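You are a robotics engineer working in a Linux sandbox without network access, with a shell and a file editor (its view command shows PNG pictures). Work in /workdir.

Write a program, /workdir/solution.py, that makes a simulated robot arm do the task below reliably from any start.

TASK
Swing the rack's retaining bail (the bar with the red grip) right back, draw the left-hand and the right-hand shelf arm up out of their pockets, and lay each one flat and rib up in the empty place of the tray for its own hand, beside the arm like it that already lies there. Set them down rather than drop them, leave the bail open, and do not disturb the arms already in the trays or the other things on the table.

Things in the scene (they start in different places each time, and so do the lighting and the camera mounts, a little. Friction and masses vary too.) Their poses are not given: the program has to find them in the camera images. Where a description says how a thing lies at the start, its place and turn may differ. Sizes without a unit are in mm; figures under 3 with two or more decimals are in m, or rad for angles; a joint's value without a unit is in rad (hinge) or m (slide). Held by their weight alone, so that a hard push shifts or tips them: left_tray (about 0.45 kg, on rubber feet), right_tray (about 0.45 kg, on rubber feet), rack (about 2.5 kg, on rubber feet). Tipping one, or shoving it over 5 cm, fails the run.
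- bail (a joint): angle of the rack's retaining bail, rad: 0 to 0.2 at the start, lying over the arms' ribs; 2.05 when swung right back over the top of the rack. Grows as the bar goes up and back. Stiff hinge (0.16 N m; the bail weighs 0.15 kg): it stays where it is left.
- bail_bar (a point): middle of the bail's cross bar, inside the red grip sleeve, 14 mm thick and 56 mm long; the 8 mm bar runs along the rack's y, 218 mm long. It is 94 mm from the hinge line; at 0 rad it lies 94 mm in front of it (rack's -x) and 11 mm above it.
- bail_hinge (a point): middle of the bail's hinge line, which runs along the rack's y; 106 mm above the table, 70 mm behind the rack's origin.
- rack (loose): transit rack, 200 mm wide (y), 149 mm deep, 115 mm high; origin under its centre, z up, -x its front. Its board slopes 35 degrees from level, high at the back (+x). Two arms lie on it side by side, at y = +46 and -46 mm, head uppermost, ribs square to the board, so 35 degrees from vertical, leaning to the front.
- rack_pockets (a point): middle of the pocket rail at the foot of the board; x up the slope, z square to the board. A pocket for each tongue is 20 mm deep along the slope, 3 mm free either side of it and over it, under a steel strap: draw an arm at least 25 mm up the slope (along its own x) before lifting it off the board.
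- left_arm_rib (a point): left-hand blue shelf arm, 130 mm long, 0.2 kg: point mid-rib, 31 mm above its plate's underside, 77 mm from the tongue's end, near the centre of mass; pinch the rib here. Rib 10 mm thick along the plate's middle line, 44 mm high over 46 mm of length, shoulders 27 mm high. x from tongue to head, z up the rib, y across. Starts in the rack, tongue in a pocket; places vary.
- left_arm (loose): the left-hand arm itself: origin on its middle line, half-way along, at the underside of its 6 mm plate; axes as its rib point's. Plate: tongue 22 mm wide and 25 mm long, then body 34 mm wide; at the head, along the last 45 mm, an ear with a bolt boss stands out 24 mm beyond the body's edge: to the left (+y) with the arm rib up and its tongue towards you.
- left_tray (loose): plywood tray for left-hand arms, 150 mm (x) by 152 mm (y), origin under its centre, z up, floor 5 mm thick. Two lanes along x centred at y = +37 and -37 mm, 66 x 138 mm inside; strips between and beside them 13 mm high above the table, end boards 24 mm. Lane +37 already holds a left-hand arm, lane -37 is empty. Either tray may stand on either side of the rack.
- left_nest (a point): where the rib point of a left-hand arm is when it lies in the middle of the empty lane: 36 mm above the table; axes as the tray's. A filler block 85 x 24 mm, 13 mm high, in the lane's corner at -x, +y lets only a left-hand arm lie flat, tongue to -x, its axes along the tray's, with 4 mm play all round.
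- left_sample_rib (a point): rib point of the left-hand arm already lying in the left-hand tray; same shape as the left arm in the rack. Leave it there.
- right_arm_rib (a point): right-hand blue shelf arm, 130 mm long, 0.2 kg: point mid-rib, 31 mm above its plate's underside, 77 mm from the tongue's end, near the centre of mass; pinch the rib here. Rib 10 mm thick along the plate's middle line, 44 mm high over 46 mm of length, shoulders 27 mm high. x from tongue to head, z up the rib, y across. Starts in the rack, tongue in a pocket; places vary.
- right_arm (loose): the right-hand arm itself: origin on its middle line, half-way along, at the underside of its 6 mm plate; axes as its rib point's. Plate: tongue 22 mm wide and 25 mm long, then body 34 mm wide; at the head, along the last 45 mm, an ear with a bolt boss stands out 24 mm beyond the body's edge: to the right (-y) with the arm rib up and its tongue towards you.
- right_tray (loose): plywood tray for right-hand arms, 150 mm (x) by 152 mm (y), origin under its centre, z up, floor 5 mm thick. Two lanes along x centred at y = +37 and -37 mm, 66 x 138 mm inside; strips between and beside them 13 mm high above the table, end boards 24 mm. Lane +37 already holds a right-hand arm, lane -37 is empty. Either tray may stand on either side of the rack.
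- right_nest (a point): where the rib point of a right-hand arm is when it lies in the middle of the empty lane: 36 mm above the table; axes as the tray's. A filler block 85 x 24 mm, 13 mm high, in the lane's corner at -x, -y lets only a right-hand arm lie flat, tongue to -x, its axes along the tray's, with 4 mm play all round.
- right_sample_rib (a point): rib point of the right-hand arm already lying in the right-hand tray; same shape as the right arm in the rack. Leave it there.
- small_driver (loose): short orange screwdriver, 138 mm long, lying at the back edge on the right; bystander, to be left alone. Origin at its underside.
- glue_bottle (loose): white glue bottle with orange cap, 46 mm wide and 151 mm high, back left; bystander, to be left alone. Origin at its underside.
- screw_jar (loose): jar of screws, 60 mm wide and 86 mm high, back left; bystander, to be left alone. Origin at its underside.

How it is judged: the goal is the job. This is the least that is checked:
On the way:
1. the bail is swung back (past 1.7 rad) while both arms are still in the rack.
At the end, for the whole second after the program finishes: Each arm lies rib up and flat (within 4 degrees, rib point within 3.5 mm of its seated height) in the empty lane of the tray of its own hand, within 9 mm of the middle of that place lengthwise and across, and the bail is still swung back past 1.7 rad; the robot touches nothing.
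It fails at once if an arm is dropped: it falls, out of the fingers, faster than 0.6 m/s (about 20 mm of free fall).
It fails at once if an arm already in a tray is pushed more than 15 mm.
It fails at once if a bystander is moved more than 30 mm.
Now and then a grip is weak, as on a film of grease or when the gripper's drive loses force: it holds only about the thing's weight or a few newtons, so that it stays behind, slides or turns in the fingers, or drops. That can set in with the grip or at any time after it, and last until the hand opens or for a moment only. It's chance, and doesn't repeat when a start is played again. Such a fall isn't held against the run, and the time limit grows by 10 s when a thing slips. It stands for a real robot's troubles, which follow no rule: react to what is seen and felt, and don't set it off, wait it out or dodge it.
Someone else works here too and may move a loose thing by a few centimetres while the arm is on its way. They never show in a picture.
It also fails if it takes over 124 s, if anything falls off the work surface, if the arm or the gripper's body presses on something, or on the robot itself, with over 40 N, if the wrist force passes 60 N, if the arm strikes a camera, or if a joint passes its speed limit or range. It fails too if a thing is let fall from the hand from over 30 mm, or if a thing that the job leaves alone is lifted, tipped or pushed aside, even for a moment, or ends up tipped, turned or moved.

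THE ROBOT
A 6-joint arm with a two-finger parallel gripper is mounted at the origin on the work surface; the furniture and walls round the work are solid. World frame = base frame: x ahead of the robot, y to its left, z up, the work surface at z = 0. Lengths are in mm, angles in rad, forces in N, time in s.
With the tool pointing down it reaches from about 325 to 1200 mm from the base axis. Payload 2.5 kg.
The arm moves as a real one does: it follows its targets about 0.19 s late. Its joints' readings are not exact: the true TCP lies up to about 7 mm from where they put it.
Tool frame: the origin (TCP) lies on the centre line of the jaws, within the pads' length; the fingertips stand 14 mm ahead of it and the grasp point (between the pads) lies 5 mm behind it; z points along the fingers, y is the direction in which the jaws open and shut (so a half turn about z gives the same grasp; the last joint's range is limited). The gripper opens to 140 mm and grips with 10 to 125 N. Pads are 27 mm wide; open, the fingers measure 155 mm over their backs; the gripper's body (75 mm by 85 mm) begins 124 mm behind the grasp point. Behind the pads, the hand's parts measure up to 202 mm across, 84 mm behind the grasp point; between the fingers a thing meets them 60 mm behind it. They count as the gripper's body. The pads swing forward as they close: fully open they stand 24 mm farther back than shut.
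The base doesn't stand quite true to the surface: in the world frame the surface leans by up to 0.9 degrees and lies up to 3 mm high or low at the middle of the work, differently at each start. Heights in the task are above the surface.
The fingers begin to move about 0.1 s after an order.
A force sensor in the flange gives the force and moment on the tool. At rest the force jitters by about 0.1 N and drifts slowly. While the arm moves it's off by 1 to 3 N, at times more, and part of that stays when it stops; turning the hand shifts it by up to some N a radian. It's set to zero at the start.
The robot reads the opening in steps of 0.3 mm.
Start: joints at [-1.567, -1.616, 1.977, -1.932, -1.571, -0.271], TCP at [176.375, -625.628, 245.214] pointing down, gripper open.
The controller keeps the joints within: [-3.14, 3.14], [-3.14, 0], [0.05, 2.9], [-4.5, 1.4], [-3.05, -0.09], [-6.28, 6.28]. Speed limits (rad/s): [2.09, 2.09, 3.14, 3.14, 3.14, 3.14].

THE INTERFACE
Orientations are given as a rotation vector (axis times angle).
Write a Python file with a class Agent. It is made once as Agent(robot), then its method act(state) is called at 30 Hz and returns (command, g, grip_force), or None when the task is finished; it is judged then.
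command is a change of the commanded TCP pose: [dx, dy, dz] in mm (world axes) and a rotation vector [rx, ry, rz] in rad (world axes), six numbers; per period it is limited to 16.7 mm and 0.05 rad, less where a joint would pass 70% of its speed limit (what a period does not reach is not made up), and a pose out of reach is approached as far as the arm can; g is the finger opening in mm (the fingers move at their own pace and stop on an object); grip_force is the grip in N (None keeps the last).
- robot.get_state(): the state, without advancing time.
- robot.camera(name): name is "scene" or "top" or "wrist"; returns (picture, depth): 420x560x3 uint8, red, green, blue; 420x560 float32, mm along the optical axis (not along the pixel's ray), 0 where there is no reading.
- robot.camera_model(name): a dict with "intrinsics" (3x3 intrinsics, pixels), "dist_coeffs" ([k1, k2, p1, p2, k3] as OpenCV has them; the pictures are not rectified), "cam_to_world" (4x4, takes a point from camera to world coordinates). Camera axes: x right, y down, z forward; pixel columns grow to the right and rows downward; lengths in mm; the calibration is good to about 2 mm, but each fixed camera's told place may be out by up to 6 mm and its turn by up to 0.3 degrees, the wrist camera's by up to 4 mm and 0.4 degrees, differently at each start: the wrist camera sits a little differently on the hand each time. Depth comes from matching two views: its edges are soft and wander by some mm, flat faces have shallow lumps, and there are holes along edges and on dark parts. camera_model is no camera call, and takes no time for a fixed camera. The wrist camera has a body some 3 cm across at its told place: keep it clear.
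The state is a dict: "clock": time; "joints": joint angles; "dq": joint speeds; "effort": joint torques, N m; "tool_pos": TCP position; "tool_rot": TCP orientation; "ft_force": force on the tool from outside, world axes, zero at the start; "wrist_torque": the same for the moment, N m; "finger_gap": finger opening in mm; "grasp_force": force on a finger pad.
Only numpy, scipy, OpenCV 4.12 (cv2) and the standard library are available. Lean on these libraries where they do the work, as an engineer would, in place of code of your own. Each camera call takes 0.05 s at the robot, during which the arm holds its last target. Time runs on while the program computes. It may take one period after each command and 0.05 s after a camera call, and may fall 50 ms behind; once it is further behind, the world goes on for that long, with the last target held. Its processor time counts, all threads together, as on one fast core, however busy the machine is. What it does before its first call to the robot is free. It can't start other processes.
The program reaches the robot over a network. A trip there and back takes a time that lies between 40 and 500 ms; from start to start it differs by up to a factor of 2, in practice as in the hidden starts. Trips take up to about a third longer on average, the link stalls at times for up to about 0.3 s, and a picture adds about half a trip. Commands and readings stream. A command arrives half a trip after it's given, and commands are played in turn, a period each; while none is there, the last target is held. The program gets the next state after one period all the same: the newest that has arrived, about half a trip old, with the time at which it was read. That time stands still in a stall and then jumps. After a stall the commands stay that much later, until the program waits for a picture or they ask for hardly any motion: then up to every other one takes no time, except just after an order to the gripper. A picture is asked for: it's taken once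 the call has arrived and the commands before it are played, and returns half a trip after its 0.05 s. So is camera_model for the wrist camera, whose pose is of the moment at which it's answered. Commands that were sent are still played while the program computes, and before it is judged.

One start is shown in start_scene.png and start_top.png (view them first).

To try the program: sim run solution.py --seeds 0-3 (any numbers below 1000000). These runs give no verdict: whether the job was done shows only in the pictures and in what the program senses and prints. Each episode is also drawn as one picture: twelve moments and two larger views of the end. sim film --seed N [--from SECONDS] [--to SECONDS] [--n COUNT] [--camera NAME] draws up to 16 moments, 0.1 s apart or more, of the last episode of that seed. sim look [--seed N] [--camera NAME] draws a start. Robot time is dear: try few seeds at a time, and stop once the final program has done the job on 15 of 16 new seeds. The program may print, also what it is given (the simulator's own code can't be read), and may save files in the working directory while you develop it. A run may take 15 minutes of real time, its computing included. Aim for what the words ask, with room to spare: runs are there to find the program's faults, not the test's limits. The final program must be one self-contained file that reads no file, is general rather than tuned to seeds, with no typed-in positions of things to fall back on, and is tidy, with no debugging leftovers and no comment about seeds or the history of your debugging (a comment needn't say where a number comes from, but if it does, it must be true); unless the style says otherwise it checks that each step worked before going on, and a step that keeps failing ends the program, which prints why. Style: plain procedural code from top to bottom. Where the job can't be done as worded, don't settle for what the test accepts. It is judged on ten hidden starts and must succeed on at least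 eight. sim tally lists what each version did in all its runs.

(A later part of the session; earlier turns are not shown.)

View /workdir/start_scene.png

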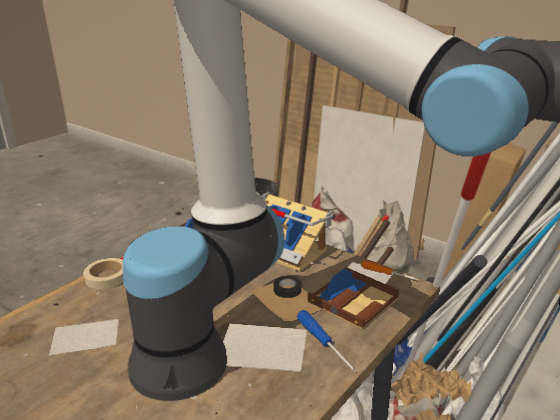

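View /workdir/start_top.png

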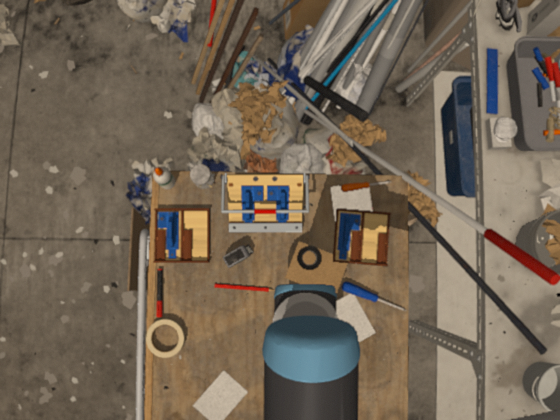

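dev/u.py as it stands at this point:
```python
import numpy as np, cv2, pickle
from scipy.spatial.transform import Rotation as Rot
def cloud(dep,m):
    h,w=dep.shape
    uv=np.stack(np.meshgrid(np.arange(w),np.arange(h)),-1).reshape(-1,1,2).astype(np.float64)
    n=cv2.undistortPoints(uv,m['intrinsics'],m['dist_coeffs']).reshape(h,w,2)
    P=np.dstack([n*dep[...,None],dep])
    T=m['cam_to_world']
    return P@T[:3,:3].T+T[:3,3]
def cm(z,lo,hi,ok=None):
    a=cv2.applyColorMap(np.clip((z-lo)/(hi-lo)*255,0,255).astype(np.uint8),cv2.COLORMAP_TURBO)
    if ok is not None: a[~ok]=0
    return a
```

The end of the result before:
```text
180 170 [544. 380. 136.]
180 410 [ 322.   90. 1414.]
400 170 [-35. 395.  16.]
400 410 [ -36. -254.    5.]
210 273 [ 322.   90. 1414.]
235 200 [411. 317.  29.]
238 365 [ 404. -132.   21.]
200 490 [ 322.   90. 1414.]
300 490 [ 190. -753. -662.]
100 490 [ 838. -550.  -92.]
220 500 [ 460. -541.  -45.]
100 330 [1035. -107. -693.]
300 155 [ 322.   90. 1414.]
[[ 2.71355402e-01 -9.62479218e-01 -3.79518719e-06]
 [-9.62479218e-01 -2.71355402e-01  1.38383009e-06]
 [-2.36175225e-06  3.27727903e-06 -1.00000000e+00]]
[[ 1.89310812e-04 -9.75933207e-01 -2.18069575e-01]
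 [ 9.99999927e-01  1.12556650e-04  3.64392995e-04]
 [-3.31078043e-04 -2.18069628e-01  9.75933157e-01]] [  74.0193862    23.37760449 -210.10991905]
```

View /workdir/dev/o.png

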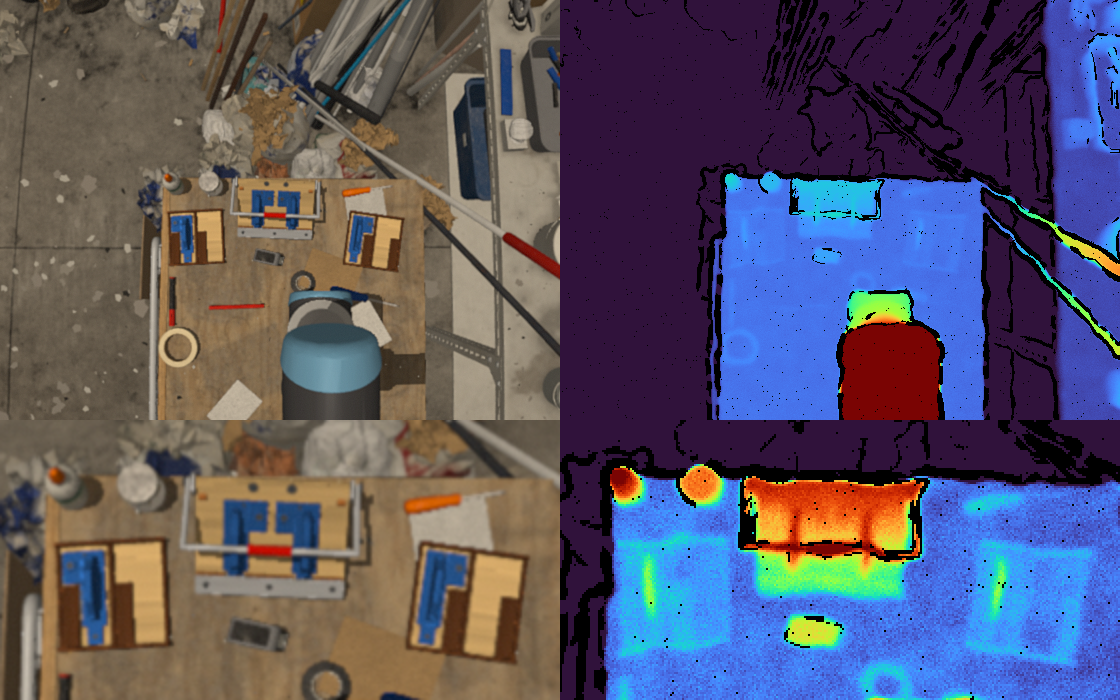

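```bash
cd /workdir/dev; cat > a1.py <<'E'
from u import *
import glob
d=pickle.load(open(glob.glob('d0_*')[0],'rb'))
H=np.full((400,450),-300.)
for c in ('top','scene','wrist'):
    (im,dep),m=d[c]
    P=cloud(dep,m)[dep>0]
    i=((1100-P[:,0])/4).astype(int); j=((700-P[:,1])/4).astype(int)
    k=(i>=0)&(i<400)&(j>=0)&(j<450)
    np.maximum.at(H,(i[k],j[k]),P[k,2])
a=cv2.resize(cm(H,-100,800,H>-300),None,fx=2,fy=2,interpolation=0)
for x in range(-400,1100,200): cv2.line(a,(0,(1100-x)//2),(900,(1100-x)//2),(90,90,90)); cv2.putText(a,str(x),(0,(1100-x)//2),0,.4,(255,255,255))
for y in range(-1000,700,200): cv2.line(a,((700-y)//2,0),((700-y)//2,800),(90,90,90)); cv2.putText(a,str(y),((700-y)//2,12),0,.4,(255,255,255))
cv2.imwrite('o.png',a)
(im,dep),m=d['top'];P=cloud(dep,m)
for u in range(430,560,15):
    for lo,hi in((0,420),):
        col=P[:,u];k=(dep[:,u]>0)&(col[:,2]>60)
        v=np.nonzero(k)[0]
        for g in np.split(v,np.nonzero(np.diff(v)>4)[0]+1):
            if len(g): print(u,g[0],g[-1],col[g[np.argmax(col[g,2])]].round())
E
python3 a1.py; cd ..; for s in 2 3 4 5 6 7 8 9 10 11 12 13; do sim look --seed $s --camera top; done
```

View /workdir/dev/o.png

```text
445 195 197 [ 507. -328.  113.]
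460 207 210 [ 468. -341.  185.]
460 246 250 [ 373. -368.  100.]
475 214 218 [ 443. -361.  231.]
475 259 260 [ 342. -396.  127.]
490 222 225 [ 421. -372.  292.]
490 277 281 [ 292. -410.  186.]
505 235 245 [ 386. -379.  351.]
505 291 296 [ 261. -426.  235.]
520 242 251 [ 362. -394.  388.]
520 306 311 [ 231. -444.  272.]
535 40 41 [ 969. -632.   63.]
535 249 264 [ 348. -405.  430.]
535 324 329 [ 191. -462.  305.]
550 37 40 [ 979. -677.   68.]
550 47 53 [ 929. -661.   89.]
550 231 252 [ 361. -608.  109.]
550 260 270 [ 328. -413.  472.]
550 338 344 [ 162. -478.  339.]
picture: /workdir/pics/look_3.png
picture: /workdir/pics/look_4.png
picture: /workdir/pics/look_5.png
picture: /workdir/pics/look_6.png
picture: /workdir/pics/look_7.png
picture: /workdir/pics/look_8.png
picture: /workdir/pics/look_9.png
picture: /workdir/pics/look_10.png
picture: /workdir/pics/look_11.png
picture: /workdir/pics/look_12.png
picture: /workdir/pics/look_13.png
picture: /workdir/pics/look_14.png
```

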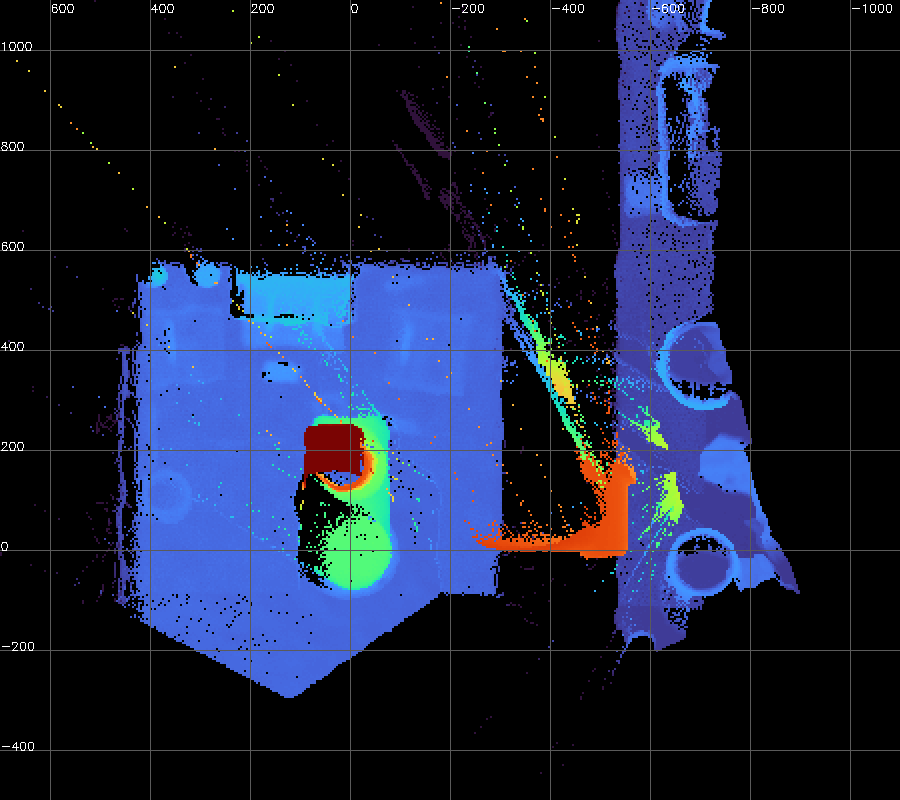

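```bash
cd /workdir/dev; python3 -c "
import cv2,numpy as np
ims=[cv2.resize(cv2.imread(f'../pics/look_{i}.png')[150:370,135:560],None,fx=1.1,fy=1.1,interpolation=cv2.INTER_CUBIC) for i in range(3,15)]
cv2.imwrite('o.png',np.vstack([np.hstack(ims[i:i+3]) for i in range(0,12,3)]))
"
```

View /workdir/dev/o.png

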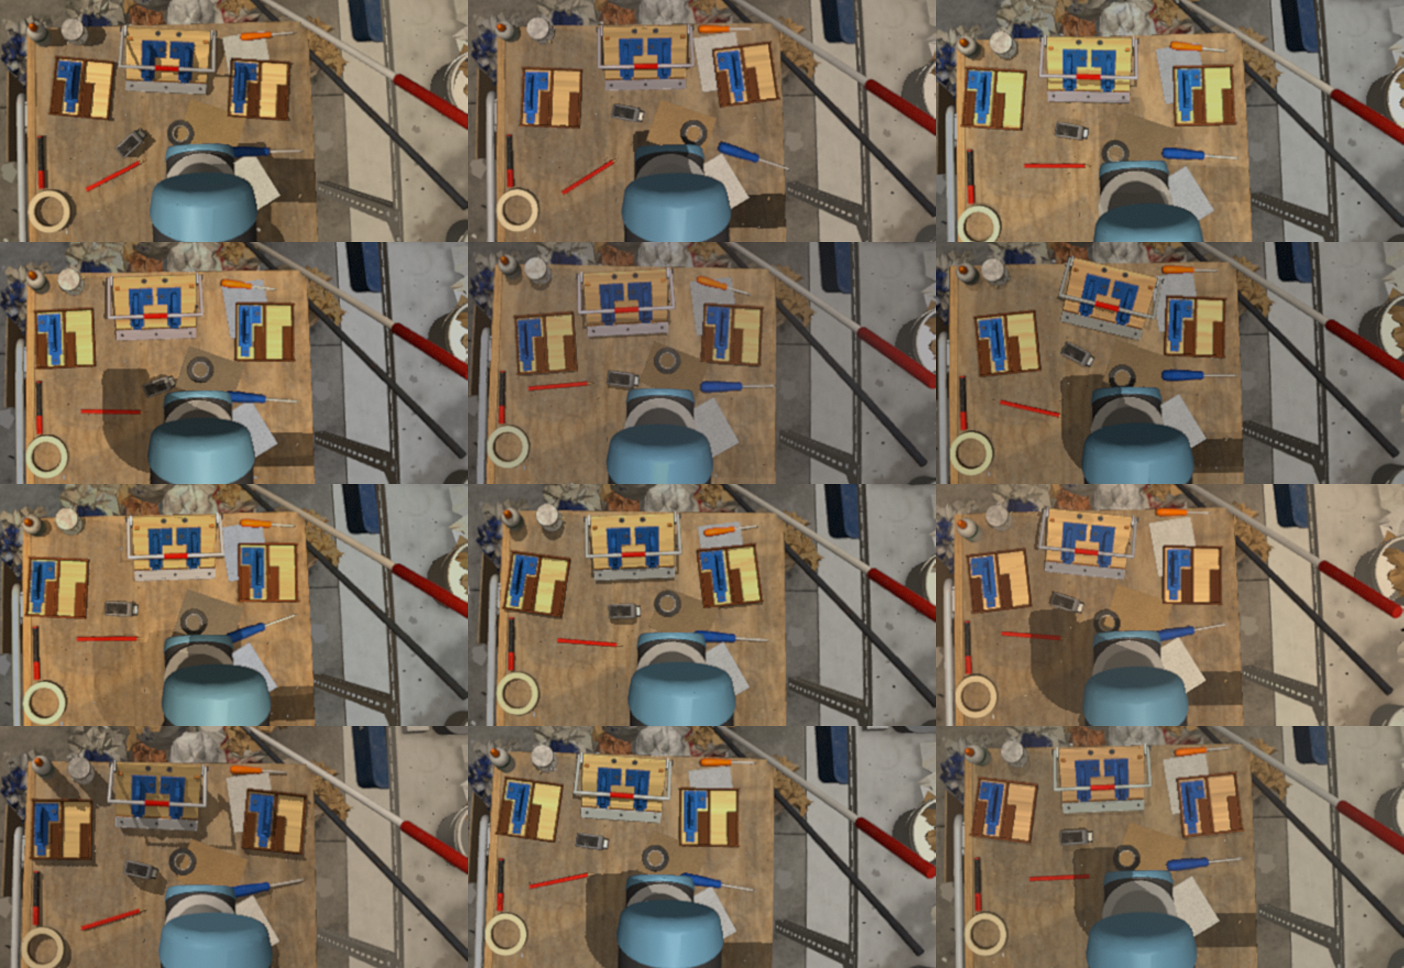

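```bash
cd /workdir/dev; cat > p1.py <<'E'
import numpy as np, pickle, time, cv2
from scipy.spatial.transform import Rotation as Rot
def cloud(dep,m):
    h,w=dep.shape
    uv=np.stack(np.meshgrid(np.arange(w),np.arange(h)),-1).reshape(-1,1,2).astype(np.float64)
    n=cv2.undistortPoints(uv,m['intrinsics'],m['dist_coeffs']).reshape(h,w,2)
    P=np.dstack([n*dep[...,None],dep]); T=m['cam_to_world']
    return P@T[:3,:3].T+T[:3,3]
def down(yaw,tilt=0): return Rot.from_euler('ZYX',[yaw,-tilt,np.pi])
class Agent:
    def __init__(s, robot):
        s.r=robot; s.gen=s.job(); s.g=140; s.log=[]; s.shots=[]
    def act(s, st):
        s.st=st; s.log.append((st,getattr(s,'p',None)))
        return next(s.gen,None)
    def go(s,p,R,v=250):
        p=np.array(p,float); d=p-s.p; w=(R*s.R.inv()).as_rotvec()
        T=max(np.linalg.norm(d)/v*1.57,np.linalg.norm(w)/0.9*1.57,0.4); n=int(T*30)
        u=np.diff(.5-.5*np.cos(np.linspace(0,np.pi,n+1)))
        for k in u:
            s.p=s.p+d*k
            yield np.r_[d*k,w*k],s.g,20
        s.R=R
    def wait(s,t):
        for i in range(int(t*30)): yield np.zeros(6),s.g,20
    def shot(s,name):
        yield from s.wait(0.6)
        im=s.r.camera('wrist'); st=s.r.get_state(); m=s.r.camera_model('wrist')
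        s.shots.append((name,im,m,st)); print(name,st['clock'],(st['tool_pos']-s.p).round(2),st['joints'].round(2),st['ft_force'].round(1),st['finger_gap'])
    def job(s):
        s.p=s.st['tool_pos'].copy(); s.R=Rot.from_rotvec(s.st['tool_rot'])
        im,dep=s.r.camera('top'); m=s.r.camera_model('top'); s.shots.append(('top',(im,dep),m,s.st))
        P=cloud(dep,m); hsv=cv2.cvtColor(im,cv2.COLOR_RGB2HSV)
        blue=(hsv[...,0]>98)&(hsv[...,0]<120)&(hsv[...,1]>120)&(dep>0)&(P[...,2]>0)&(P[...,2]<140)&(P[...,0]>330)&(P[...,0]<600)&(abs(P[...,1]-60)<400)
        Q=P[blue]; rack=np.median(Q[Q[:,2]>60],0); rack[1]=Q[Q[:,2]>60][:,1].mean()
        tl=np.median(Q[Q[:,1]>rack[1]+120],0); tr=np.median(Q[Q[:,1]<rack[1]-120],0); print(rack,tl,tr)
        yield from s.go(s.p+[0,30,320],s.R,350)
        yield from s.go([260,-310,565],down(-0.6),350)
        yield from s.go([tr[0],tr[1]-37,350],down(0))
        yield from s.go([tr[0]-20,tr[1]-37,130],down(0)); yield from s.shot('tr130')
        s.g=0
        yield from s.wait(1)
        yield from s.go([tr[0],tr[1]-74,80],down(0)); yield from s.shot('tr80')
        s.g=40
        yield from s.go([tr[0],tr[1]-37,230],down(0)); yield from s.shot('tr230')
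        s.g=140
        yield from s.go([rack[0]-30,rack[1]+20,230],down(0)); yield from s.shot('rack230')
        yield from s.go([rack[0]-60,rack[1]+20,190],down(0,.3)); yield from s.shot('rackt')
        s.g=40
        yield from s.go([rack[0]-30,rack[1],170],down(0,.3)); yield from s.shot('rackt2')
        s.g=140
        yield from s.go([rack[0]-60,rack[1],230],down(0))
        yield from s.go([tl[0]-20,tl[1]-37,230],down(0))
        yield from s.go([tl[0]-20,tl[1]-37,130],down(0)); yield from s.shot('tl130')
        pickle.dump((s.shots,s.log),open('/workdir/dev/d1_%d.pkl'%int(time.time()),'wb'))
E
cd ..; sim run dev/p1.py --seeds 4; ls dev
```

```text
seed 4: ran (26.41 s)
  peaks (forces smoothed over 0.04 s; joint_speed as a share of its limit): {'wrist_N': 1.8, 'joint_speed': 0.34}
  printed:
    [488.13452561  94.61677014  91.56800794] [437.98947293 360.85463084  15.37654193] [ 426.45602029 -142.13716443   16.27243702]
    tr130 7.6083 [-0.   -0.    0.01] [-0.82 -1.92  2.43 -2.09 -1.57 -0.82] [ 4.1 -0.5  0.3] 139.92
    tr80 10.575 [-0.    0.    0.01] [-0.84 -1.77  2.44 -2.24 -1.57 -0.84] [ 3.2 -0.5  0.6] 0.0
    tr230 13.0917 [ 0.   -0.   -0.01] [-0.78 -1.97  2.27 -1.87 -1.57 -0.78] [ 3.5 -1.1 -0.1] 40.015
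    rack230 16.4667 [-0. -0.  0.] [-0.13 -1.95  2.26 -1.88 -1.57 -0.13] [ 3.3 -1.3  0.3] 139.92
    rackt 18.4583 [ 0.   -0.    0.01] [-0.19 -2.18  2.53 -2.22 -1.52 -0.18] [ 3.3 -1.4  0.5] 139.92
    rackt2 20.3667 [-0.    0.    0.01] [-0.23 -2.09  2.54 -2.31 -1.5  -0.22] [ 3.  -0.6  0. ] 40.015
    tl130 24.525 [-0.   -0.    0.02] [ 0.32 -1.74  2.31 -2.14 -1.57  0.32] [ 3.5 -0.8  0.4] 139.92
seed 4 drawn, picture: /workdir/pics/film_2_4.png
1 run
a0.py
a1.py
d0_4438856.pkl
d1_1799214700.pkl
o.png
p0.py
p1.py
u.py
```

```bash
cd /workdir/dev; cat > a2.py <<'E'
from u import *
import glob
shots,log=pickle.load(open(sorted(glob.glob('d1_*'))[-1],'rb'))
def row(i,hi):
    n,(im,dep),m,st=shots[i]; P=cloud(dep,m)
    return np.hstack([im[...,::-1],cm(P[...,2],-5,hi,dep>0)])
cv2.imwrite('o.png',np.vstack([row(1,55),row(2,55),row(7,55)]))
cv2.imwrite('o2.png',np.vstack([row(4,150),row(5,150),row(6,150)]))
for n,_,m,st in shots[1:]:
    R=Rot.from_rotvec(st['tool_rot']).as_matrix();T=m['cam_to_world']
    print(Rot.from_matrix(R.T@T[:3,:3]).as_rotvec().round(4),(R.T@(T[:3,3]-st['tool_pos'])).round(2))
for st,p in log[:200:6]: print(round(st['clock'],2),st['tool_pos'].round(1),None if p is None else p.round(1),st['ft_force'].round(1))
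E
python3 a2.py
```

View /workdir/dev/o.png

View /workdir/dev/o2.png

```text
[-0.1729 -0.1723  1.5637] [  74.02   23.38 -210.11]
[-0.1729 -0.1723  1.5637] [  74.02   23.39 -210.1 ]
[-0.1729 -0.1723  1.5637] [  74.02   23.38 -210.12]
[-0.1729 -0.1723  1.5637] [  74.02   23.38 -210.11]
[-0.1728 -0.1723  1.5637] [  74.01   23.38 -210.11]
[-0.1729 -0.1723  1.5637] [  74.02   23.38 -210.1 ]
[-0.1729 -0.1723  1.5637] [  74.02   23.38 -210.1 ]
0.0 [ 176.4 -625.6  245.2] None [0. 0. 0.]
0.61 [ 176.4 -625.6  245.2] [ 176.4 -624.2  260.3] [ 0.1 -0.1  0. ]
0.8 [ 176.4 -625.6  245.2] [ 176.4 -620.2  302.9] [ 0.1 -0.3  0.2]
0.92 [ 176.4 -625.6  245.4] [ 176.4 -614.4  364.7] [ 0.2  0.2 -0.3]
1.21 [ 176.4 -623.5  265.8] [ 176.4 -607.9  434.3] [ 0.2 -0.2 -1.6]
1.4 [ 176.4 -620.1  307. ] [ 176.4 -601.9  498.3] [ 1.3 -0.2 -2.6]
1.53 [ 176.4 -616.9  346.2] [ 176.4 -597.5  544.7] [-0.  -1.3 -2. ]
1.82 [ 176.4 -608.4  441.5] [ 176.4 -595.7  564.8] [ 1.2  1.2 -0.2]
2.01 [ 176.4 -602.7  500.4] [ 179.6 -584.8  565.2] [ 0.1 -0.6  2. ]
2.19 [ 176.4 -598.5  541.3] [ 191.  -545.6  565.2] [0.3 0.  1.4]
2.38 [ 176.5 -595.9  561.1] [ 208.4 -486.2  565.1] [ 0.6 -0.6  0.4]
2.62 [ 180.6 -581.2  564.7] [ 227.9 -419.5  565.1] [ 0.6 -2.3  0.7]
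2.7 [ 184.1 -569.3  564.8] [ 245.3 -360.1  565. ] [ 0.5 -1.9 -0.6]
2.96 [ 203.1 -506.1  565.4] [ 256.8 -320.9  565. ] [ 0.2  2.1 -0.1]
3.19 [ 225.3 -431.4  565.7] [ 260.1 -309.9  564.8] [ 3.8 -0.7  0.5]
3.4 [ 243.4 -369.4  565.6] [ 266.3 -305.   556.8] [3.5 0.3 0.7]
3.53 [ 252.  -339.3  565.5] [ 281.2 -293.4  537.7] [2.3 0.9 0.3]
3.81 [ 259.9 -312.1  564.5] [ 303.  -276.2  509.5] [ 1.5 -1.2  0.6]
3.97 [ 264.5 -306.9  559.2] [ 329.3 -255.5  475.5] [ 1.4 -2.1 -0.1]
4.21 [ 280.6 -294.2  538.7] [ 357.2 -233.6  439.5] [ 2.6 -1.7  0.1]
4.38 [ 297.1 -281.3  517.3] [ 383.5 -212.9  405.5] [ 3.  -0.4 -1.4]
4.54 [ 312.4 -269.4  497.7] [ 405.3 -195.8  377.3] [ 2.3 -0.4 -1. ]
4.78 [ 343.4 -245.3  457.8] [ 420.1 -184.1  358.2] [ 2.7 -2.8  2.8]
4.98 [ 370.4 -224.2  422.9] [ 426.3 -179.2  350.2] [ 2.4 -0.7  0.1]
5.2 [ 396.1 -203.7  389.5] [ 425.7 -179.1  342. ] [ 3.5 -1.1 -1.4]
5.34 [ 409.4 -193.   372.2] [ 423.1 -179.1  313.2] [ 2.5 -1.3 -0.6]
5.57 [ 422.5 -182.3  355. ] [ 419.1 -179.1  269.1] [ 4.3  0.1 -0. ]
5.71 [ 425.4 -179.9  350.5] [ 414.6 -179.1  219.1] [ 4.1 -0.8  1.2]
5.99 [ 424.5 -179.4  326.7] [ 410.4 -179.1  173.3] [ 3.9 -1.3  1.1]
6.19 [ 421.3 -179.5  289.6] [ 407.5 -179.1  141.4] [ 2.7 -0.1  1. ]
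6.41 [ 416.8 -179.7  238.1] [ 406.5 -179.1  130. ] [ 5.8 -0.8 -0.3]
6.56 [ 413.5 -179.6  202. ] [ 406.5 -179.1  130. ] [ 4.5 -0.   0.1]
6.74 [ 409.9 -179.4  164.3] [ 406.5 -179.1  130. ] [ 3.   0.2 -0.5]
7.0 [ 406.8 -179.1  134.9] [ 406.5 -179.1  130. ] [ 4.2 -1.2 -0.6]
```

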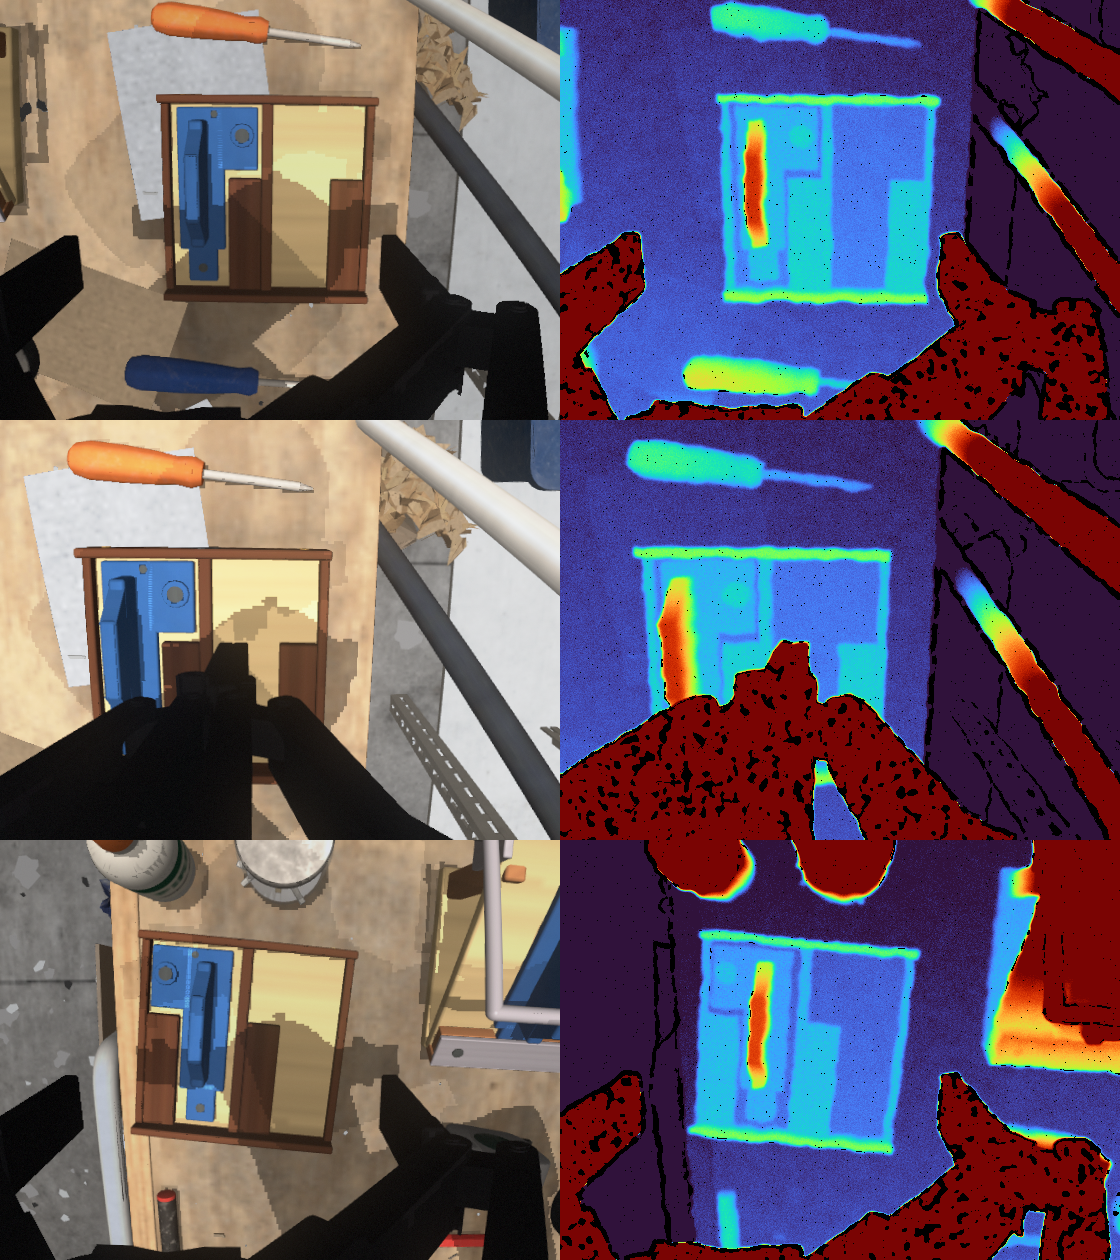

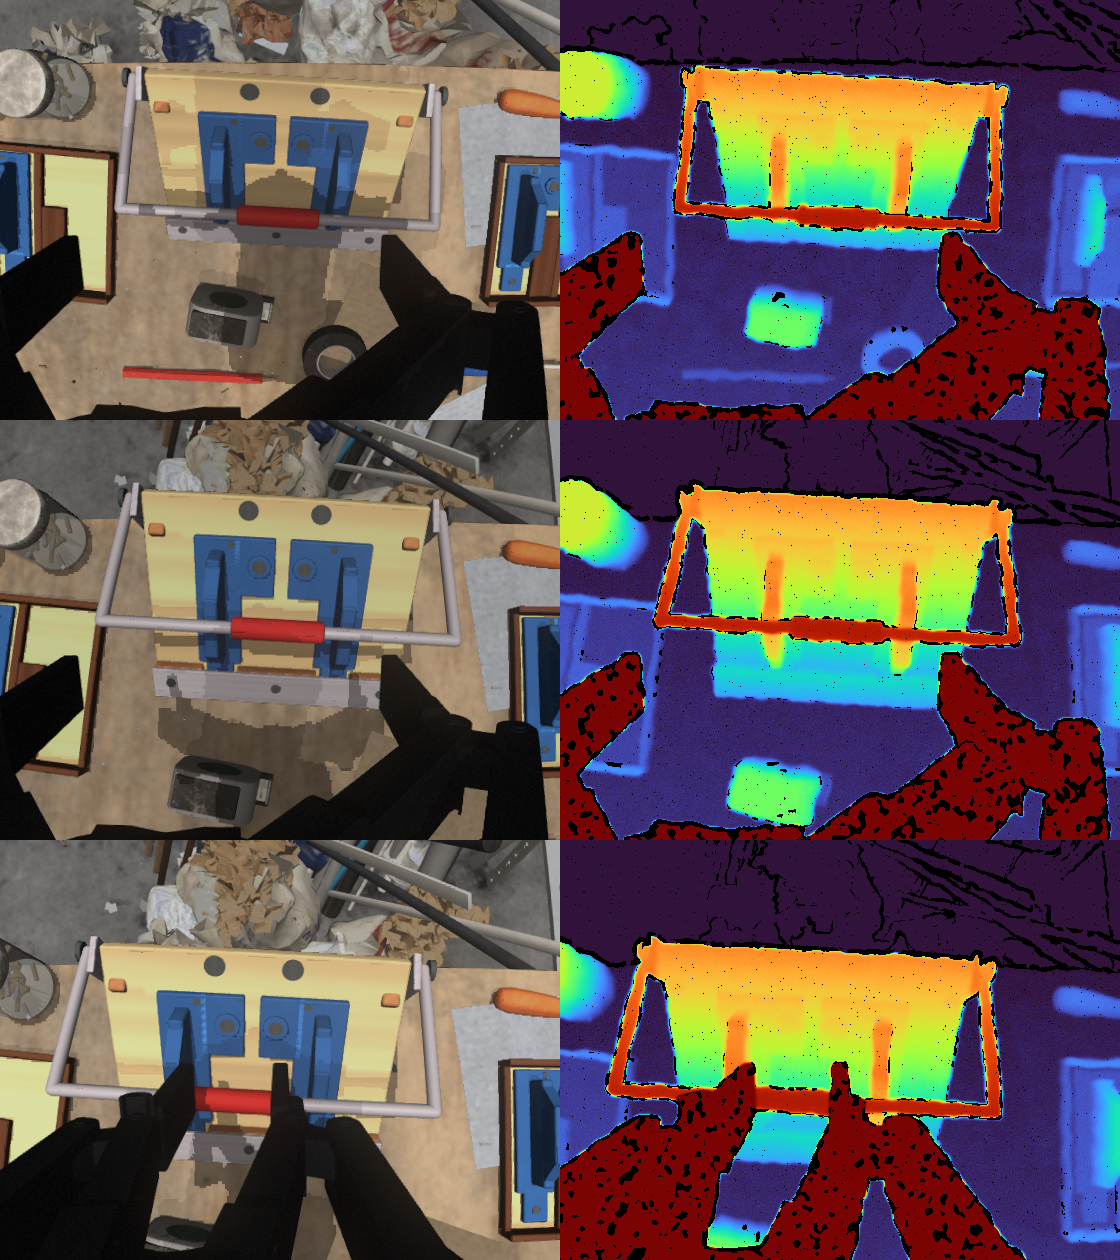

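```bash
cd /workdir/dev; cat > a3.py <<'E'
from u import *
import glob
shots,log=pickle.load(open(sorted(glob.glob('d1_*'))[-1],'rb'))
out=[]
def crop(i,x,y,w,h,k,gam=1):
    im=shots[i][1][0][y:y+h,x:x+w,::-1]
    im=(255*(im/255.)**gam).astype(np.uint8)
    return cv2.resize(im,None,fx=k,fy=k,interpolation=cv2.INTER_NEAREST)
cv2.imwrite('o.png',np.vstack([np.hstack([crop(2,70,120,150,150,4),crop(1,150,90,150,150,4)]),np.hstack([crop(6,150,200,150,150,4,.5),crop(2,160,200,150,150,4,.5)])]))
rows=[]
for i in (1,6,2):
    n,(im,dep),m,st=shots[i]; P=cloud(dep,m); R=Rot.from_rotvec(st['tool_rot']).as_matrix()
    Q=(P-st['tool_pos'])@R; k=(dep>0)&(im.max(2)<40)&(Q[...,2]<30); Q=Q[k]
    a=np.zeros((480,720,3),np.uint8); Q=Q[np.argsort(Q[:,0])]
    u=((Q[:,1]+90)*4).astype(int); v=((Q[:,2]+90)*4).astype(int); k=(u>=0)&(u<720)&(v>=0)&(v<480)
    c=cm(Q[:,0][:,None],-20,30)[:,0]
    for du in (0,1):
        for dv in (0,1): a[np.clip(v[k]+dv,0,479),np.clip(u[k]+du,0,719)]=c[k]
    cv2.line(a,(360,0),(360,480),(255,255,255));cv2.line(a,(0,416),(720,416),(255,255,255))
    rows.append(a)
    for sgn in (-1,1):
        q=Q[(Q[:,2]>-40)&(Q[:,1]*sgn>0)]
        print(n,st['finger_gap'],np.percentile(q,[1,10,50,90,99.5],axis=0).T.round(1).tolist())
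cv2.imwrite('o2.png',np.vstack(rows))
E
python3 a3.py
```

View /workdir/dev/o.png

View /workdir/dev/o2.png

```text
tr130 139.92 [[-26.4, -8.5, 3.7, 14.3, 15.5], [-96.4, -74.9, -70.8, -70.2, -69.5], [-39.6, -37.6, -24.5, -11.8, 11.8]]
tr130 139.92 [[-22.4, -7.7, 6.4, 16.2, 16.7], [68.7, 69.0, 69.7, 74.2, 117.4], [-39.8, -37.7, -26.3, -10.6, 23.8]]
rackt2 40.015 [[-25.0, -5.5, 7.9, 15.2, 15.8], [-41.1, -25.1, -20.7, -20.1, -19.7], [-39.7, -36.8, -19.8, 5.1, 23.1]]
rackt2 40.015 [[-51.7, 3.4, 14.4, 15.4, 15.9], [19.6, 20.5, 24.4, 32.8, 55.7], [-39.7, -36.7, -20.6, 7.8, 29.2]]
tr80 0.0 [[-0.8, 11.9, 15.3, 15.7, 17.2], [-40.9, -15.6, -4.3, -1.1, -0.1], [-39.5, -35.2, -15.8, 1.7, 15.6]]
tr80 0.0 [[-31.6, 6.1, 14.5, 15.9, 16.5], [0.1, 1.3, 6.7, 11.7, 94.1], [-39.6, -36.8, -26.9, -11.2, 7.7]]
```

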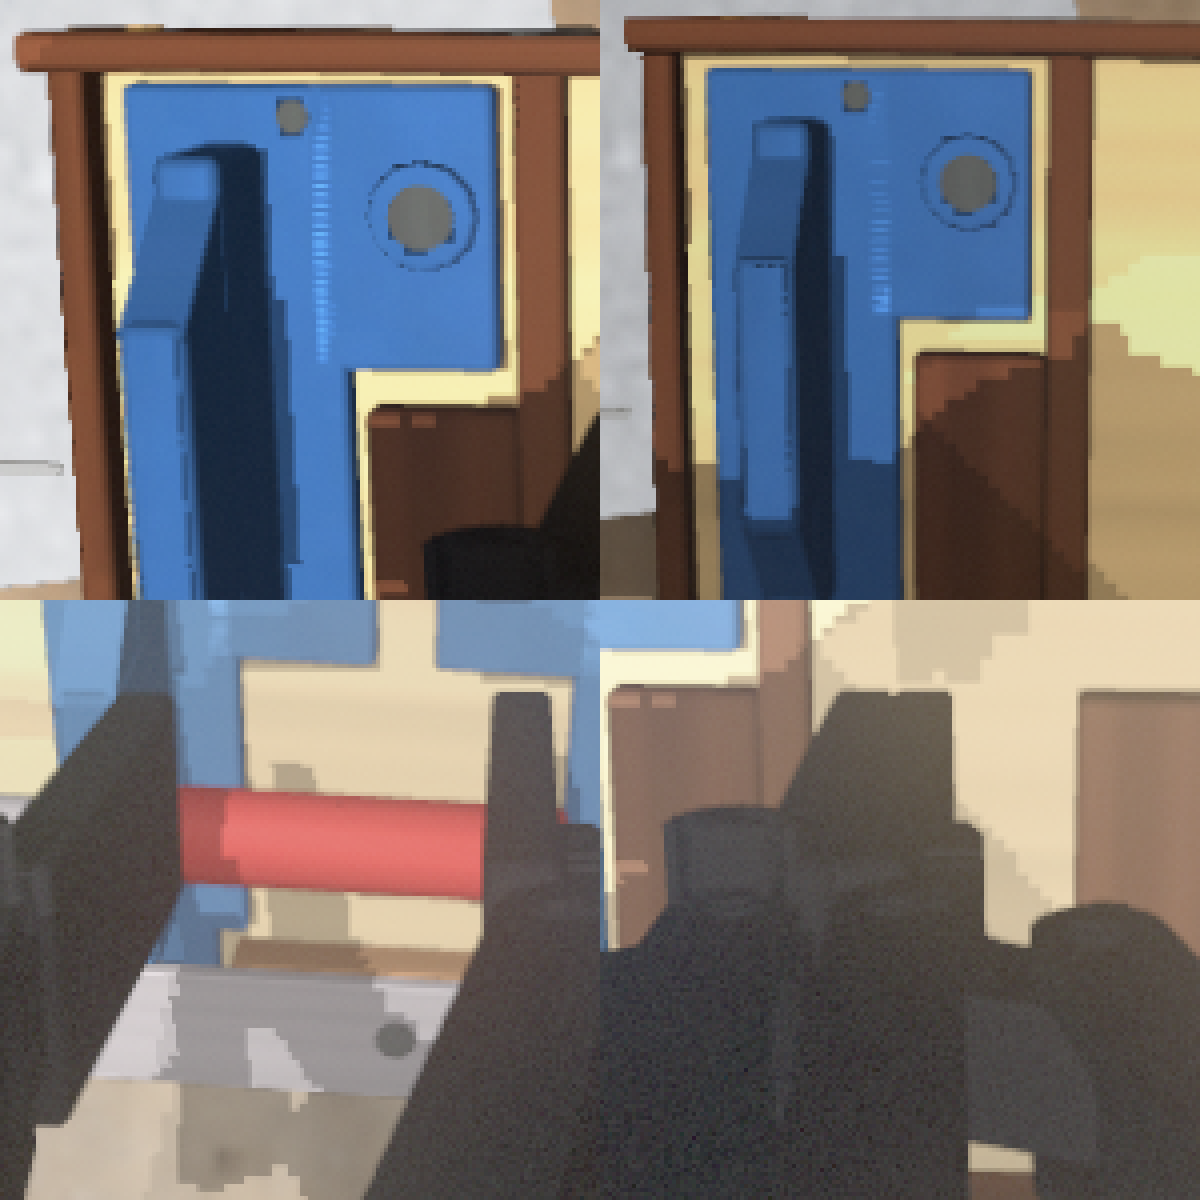

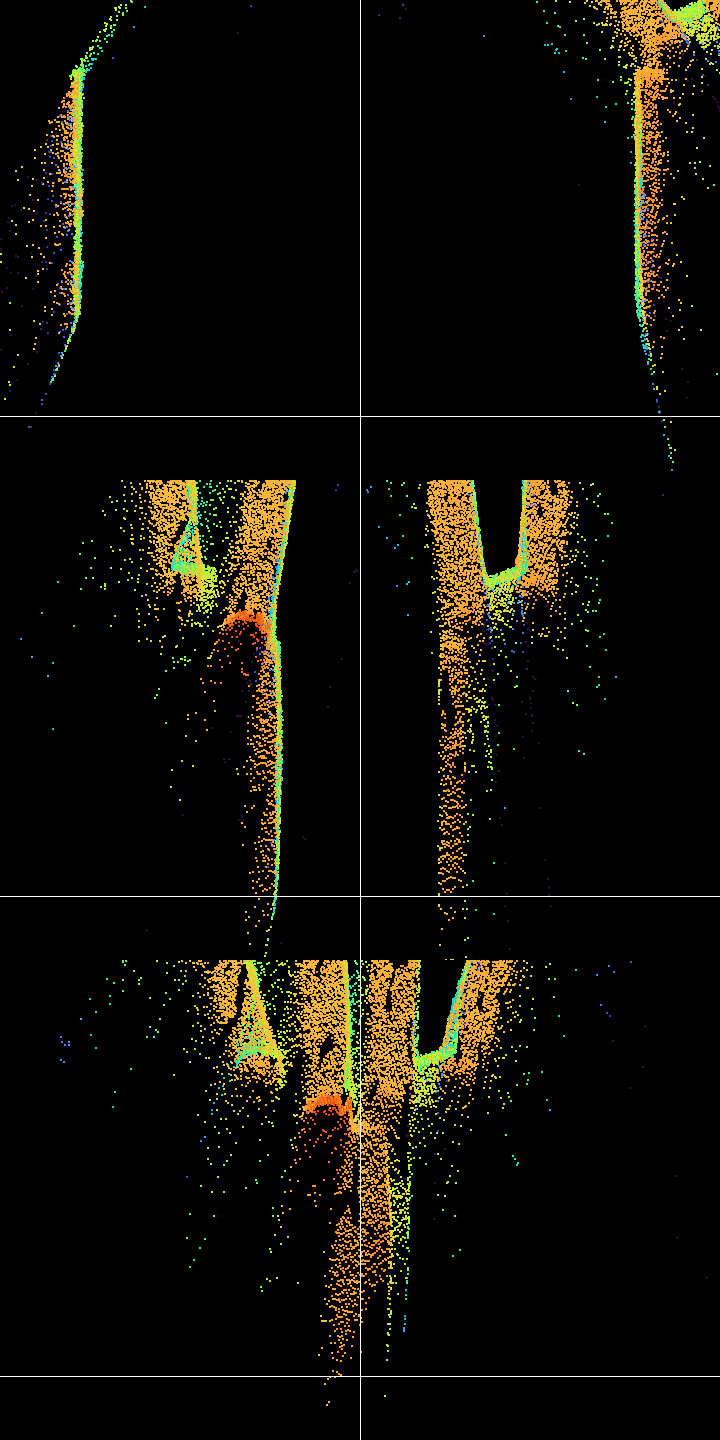

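```bash
cd /workdir/dev; cat > a4.py <<'E'
from u import *
import glob
shots,log=pickle.load(open(sorted(glob.glob('d1_*'))[-1],'rb'))
for i in (1,6,2):
    n,(im,dep),m,st=shots[i]; R=Rot.from_rotvec(st['tool_rot']).as_matrix()
    D=cloud(np.ones_like(dep),m)-m['cam_to_world'][:3,3]; D=D@R; o=(m['cam_to_world'][:3,3]-st['tool_pos'])@R
    Q=o+D*((15.3-o[0])/D[...,0])[...,None]
    g=st['finger_gap']/2
    k=(im.max(2)<50)&(abs(abs(Q[...,1]+.5)-g-3.5)<2)&(abs(Q[...,2])<25)&(Q[...,1]>0)
    print(n,g,np.sort(Q[k][:,2])[-12:].round(1))
def scat(A,B,col,ra,rb,k=5):
    a=np.zeros((int((rb[1]-rb[0])*k),int((ra[1]-ra[0])*k),3),np.uint8)
    for x in range(ra[0],ra[1],10): cv2.line(a,((x-ra[0])*k,0),((x-ra[0])*k,9999),(60,60,60)); cv2.putText(a,str(x),((x-ra[0])*k,10),0,.3,(255,255,255))
    for x in range(rb[0],rb[1],10): cv2.line(a,(0,(rb[1]-x)*k),(9999,(rb[1]-x)*k),(60,60,60)); cv2.putText(a,str(x),(0,(rb[1]-x)*k),0,.3,(255,255,255))
    u=((A-ra[0])*k).astype(int); v=((rb[1]-B)*k).astype(int); ok=(u>=0)&(u<a.shape[1]-1)&(v>=0)&(v<a.shape[0]-1)
    for du in (0,1):
        for dv in (0,1): a[v[ok]+dv,u[ok]+du]=col[ok]
    return a
def blue(im):
    h=cv2.cvtColor(im,cv2.COLOR_RGB2HSV); return (h[...,0]>98)&(h[...,0]<120)&(h[...,1]>100)
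n,(im,dep),m,st=shots[1]; P=cloud(dep,m)
k=blue(im)&(dep>0); k[300:]=0; Q=P[k]; top=Q[Q[:,2]>np.percentile(Q[:,2],99)-12]
c=top.mean(0); w,V=np.linalg.eigh(np.cov(top[:,:2].T)); ex=V[:,1]*np.sign(V[0,1]); Rm=np.array([[ex[0],ex[1],0],[-ex[1],ex[0],0],[0,0,1]])
print(c,ex)
L=(P[dep>0]-[c[0],c[1],0])@Rm.T; col=im[dep>0][:,::-1]
s=abs(L[:,1])<3
a=scat(L[s,0],L[s,2],col[s],(-100,100),(-10,60),6)
s=L[:,2]<70
b=scat(L[s,0],L[s,1],col[s],(-100,100),(-140,40),6)
cv2.imwrite('o.png',np.vstack([a,b]))
n,(im,dep),m,st=shots[5]; P=cloud(dep,m); h=cv2.cvtColor(im,cv2.COLOR_RGB2HSV)
k=((h[...,0]<5)|(h[...,0]>172))&(h[...,1]>140)&(dep>0)&(P[...,2]>95)&(P[...,1]>0); Q=P[k]; c=np.median(Q,0); w,V=np.linalg.eigh(np.cov(Q[:,:2].T)); ey=V[:,1]*np.sign(V[1,1]); ex=[ey[1],-ey[0]]
Rm=np.array([[ex[0],ex[1],0],[-ex[1],ex[0],0],[0,0,1]]); print(c,ex)
L=(P[dep>0]-[c[0]+22*ex[0],c[1]+22*ex[1],0])@Rm.T; col=im[dep>0][:,::-1]
s=(abs(L[:,1])<120)&(L[:,2]<150)
a=scat(L[s,0],L[s,2],col[s],(-110,100),(-10,150),4)
b=scat(L[s,0],L[s,1],col[s],(-110,100),(-120,120),4)
cv2.imwrite('o2.png',np.vstack([a,b]))
E
python3 a4.py
```

View /workdir/dev/o.png

View /workdir/dev/o2.png

```text
tr130 69.96 [-9.3 -9.3 -9.3 -7.7 -7.7 -7.7 -7.7 -7.7 -7.7 -7.7 -7.7 -7.7]
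rackt2 20.0075 [12.2 12.2 12.2 12.2 14.1 14.1 14.1 14.1 14.1 14.1 14.1 14.1]
tr80 0.0 [12.1 12.1 12.1 12.1 14.1 14.1 14.1 14.1 14.1 14.1 14.1 14.1]
[ 427.53067731 -145.10476258   47.82581633] [ 0.99782227 -0.06596002]
[456.43464444  94.01538718 138.70801824] [np.float64(0.9830611796276718), np.float64(0.18327770488810227)]
```

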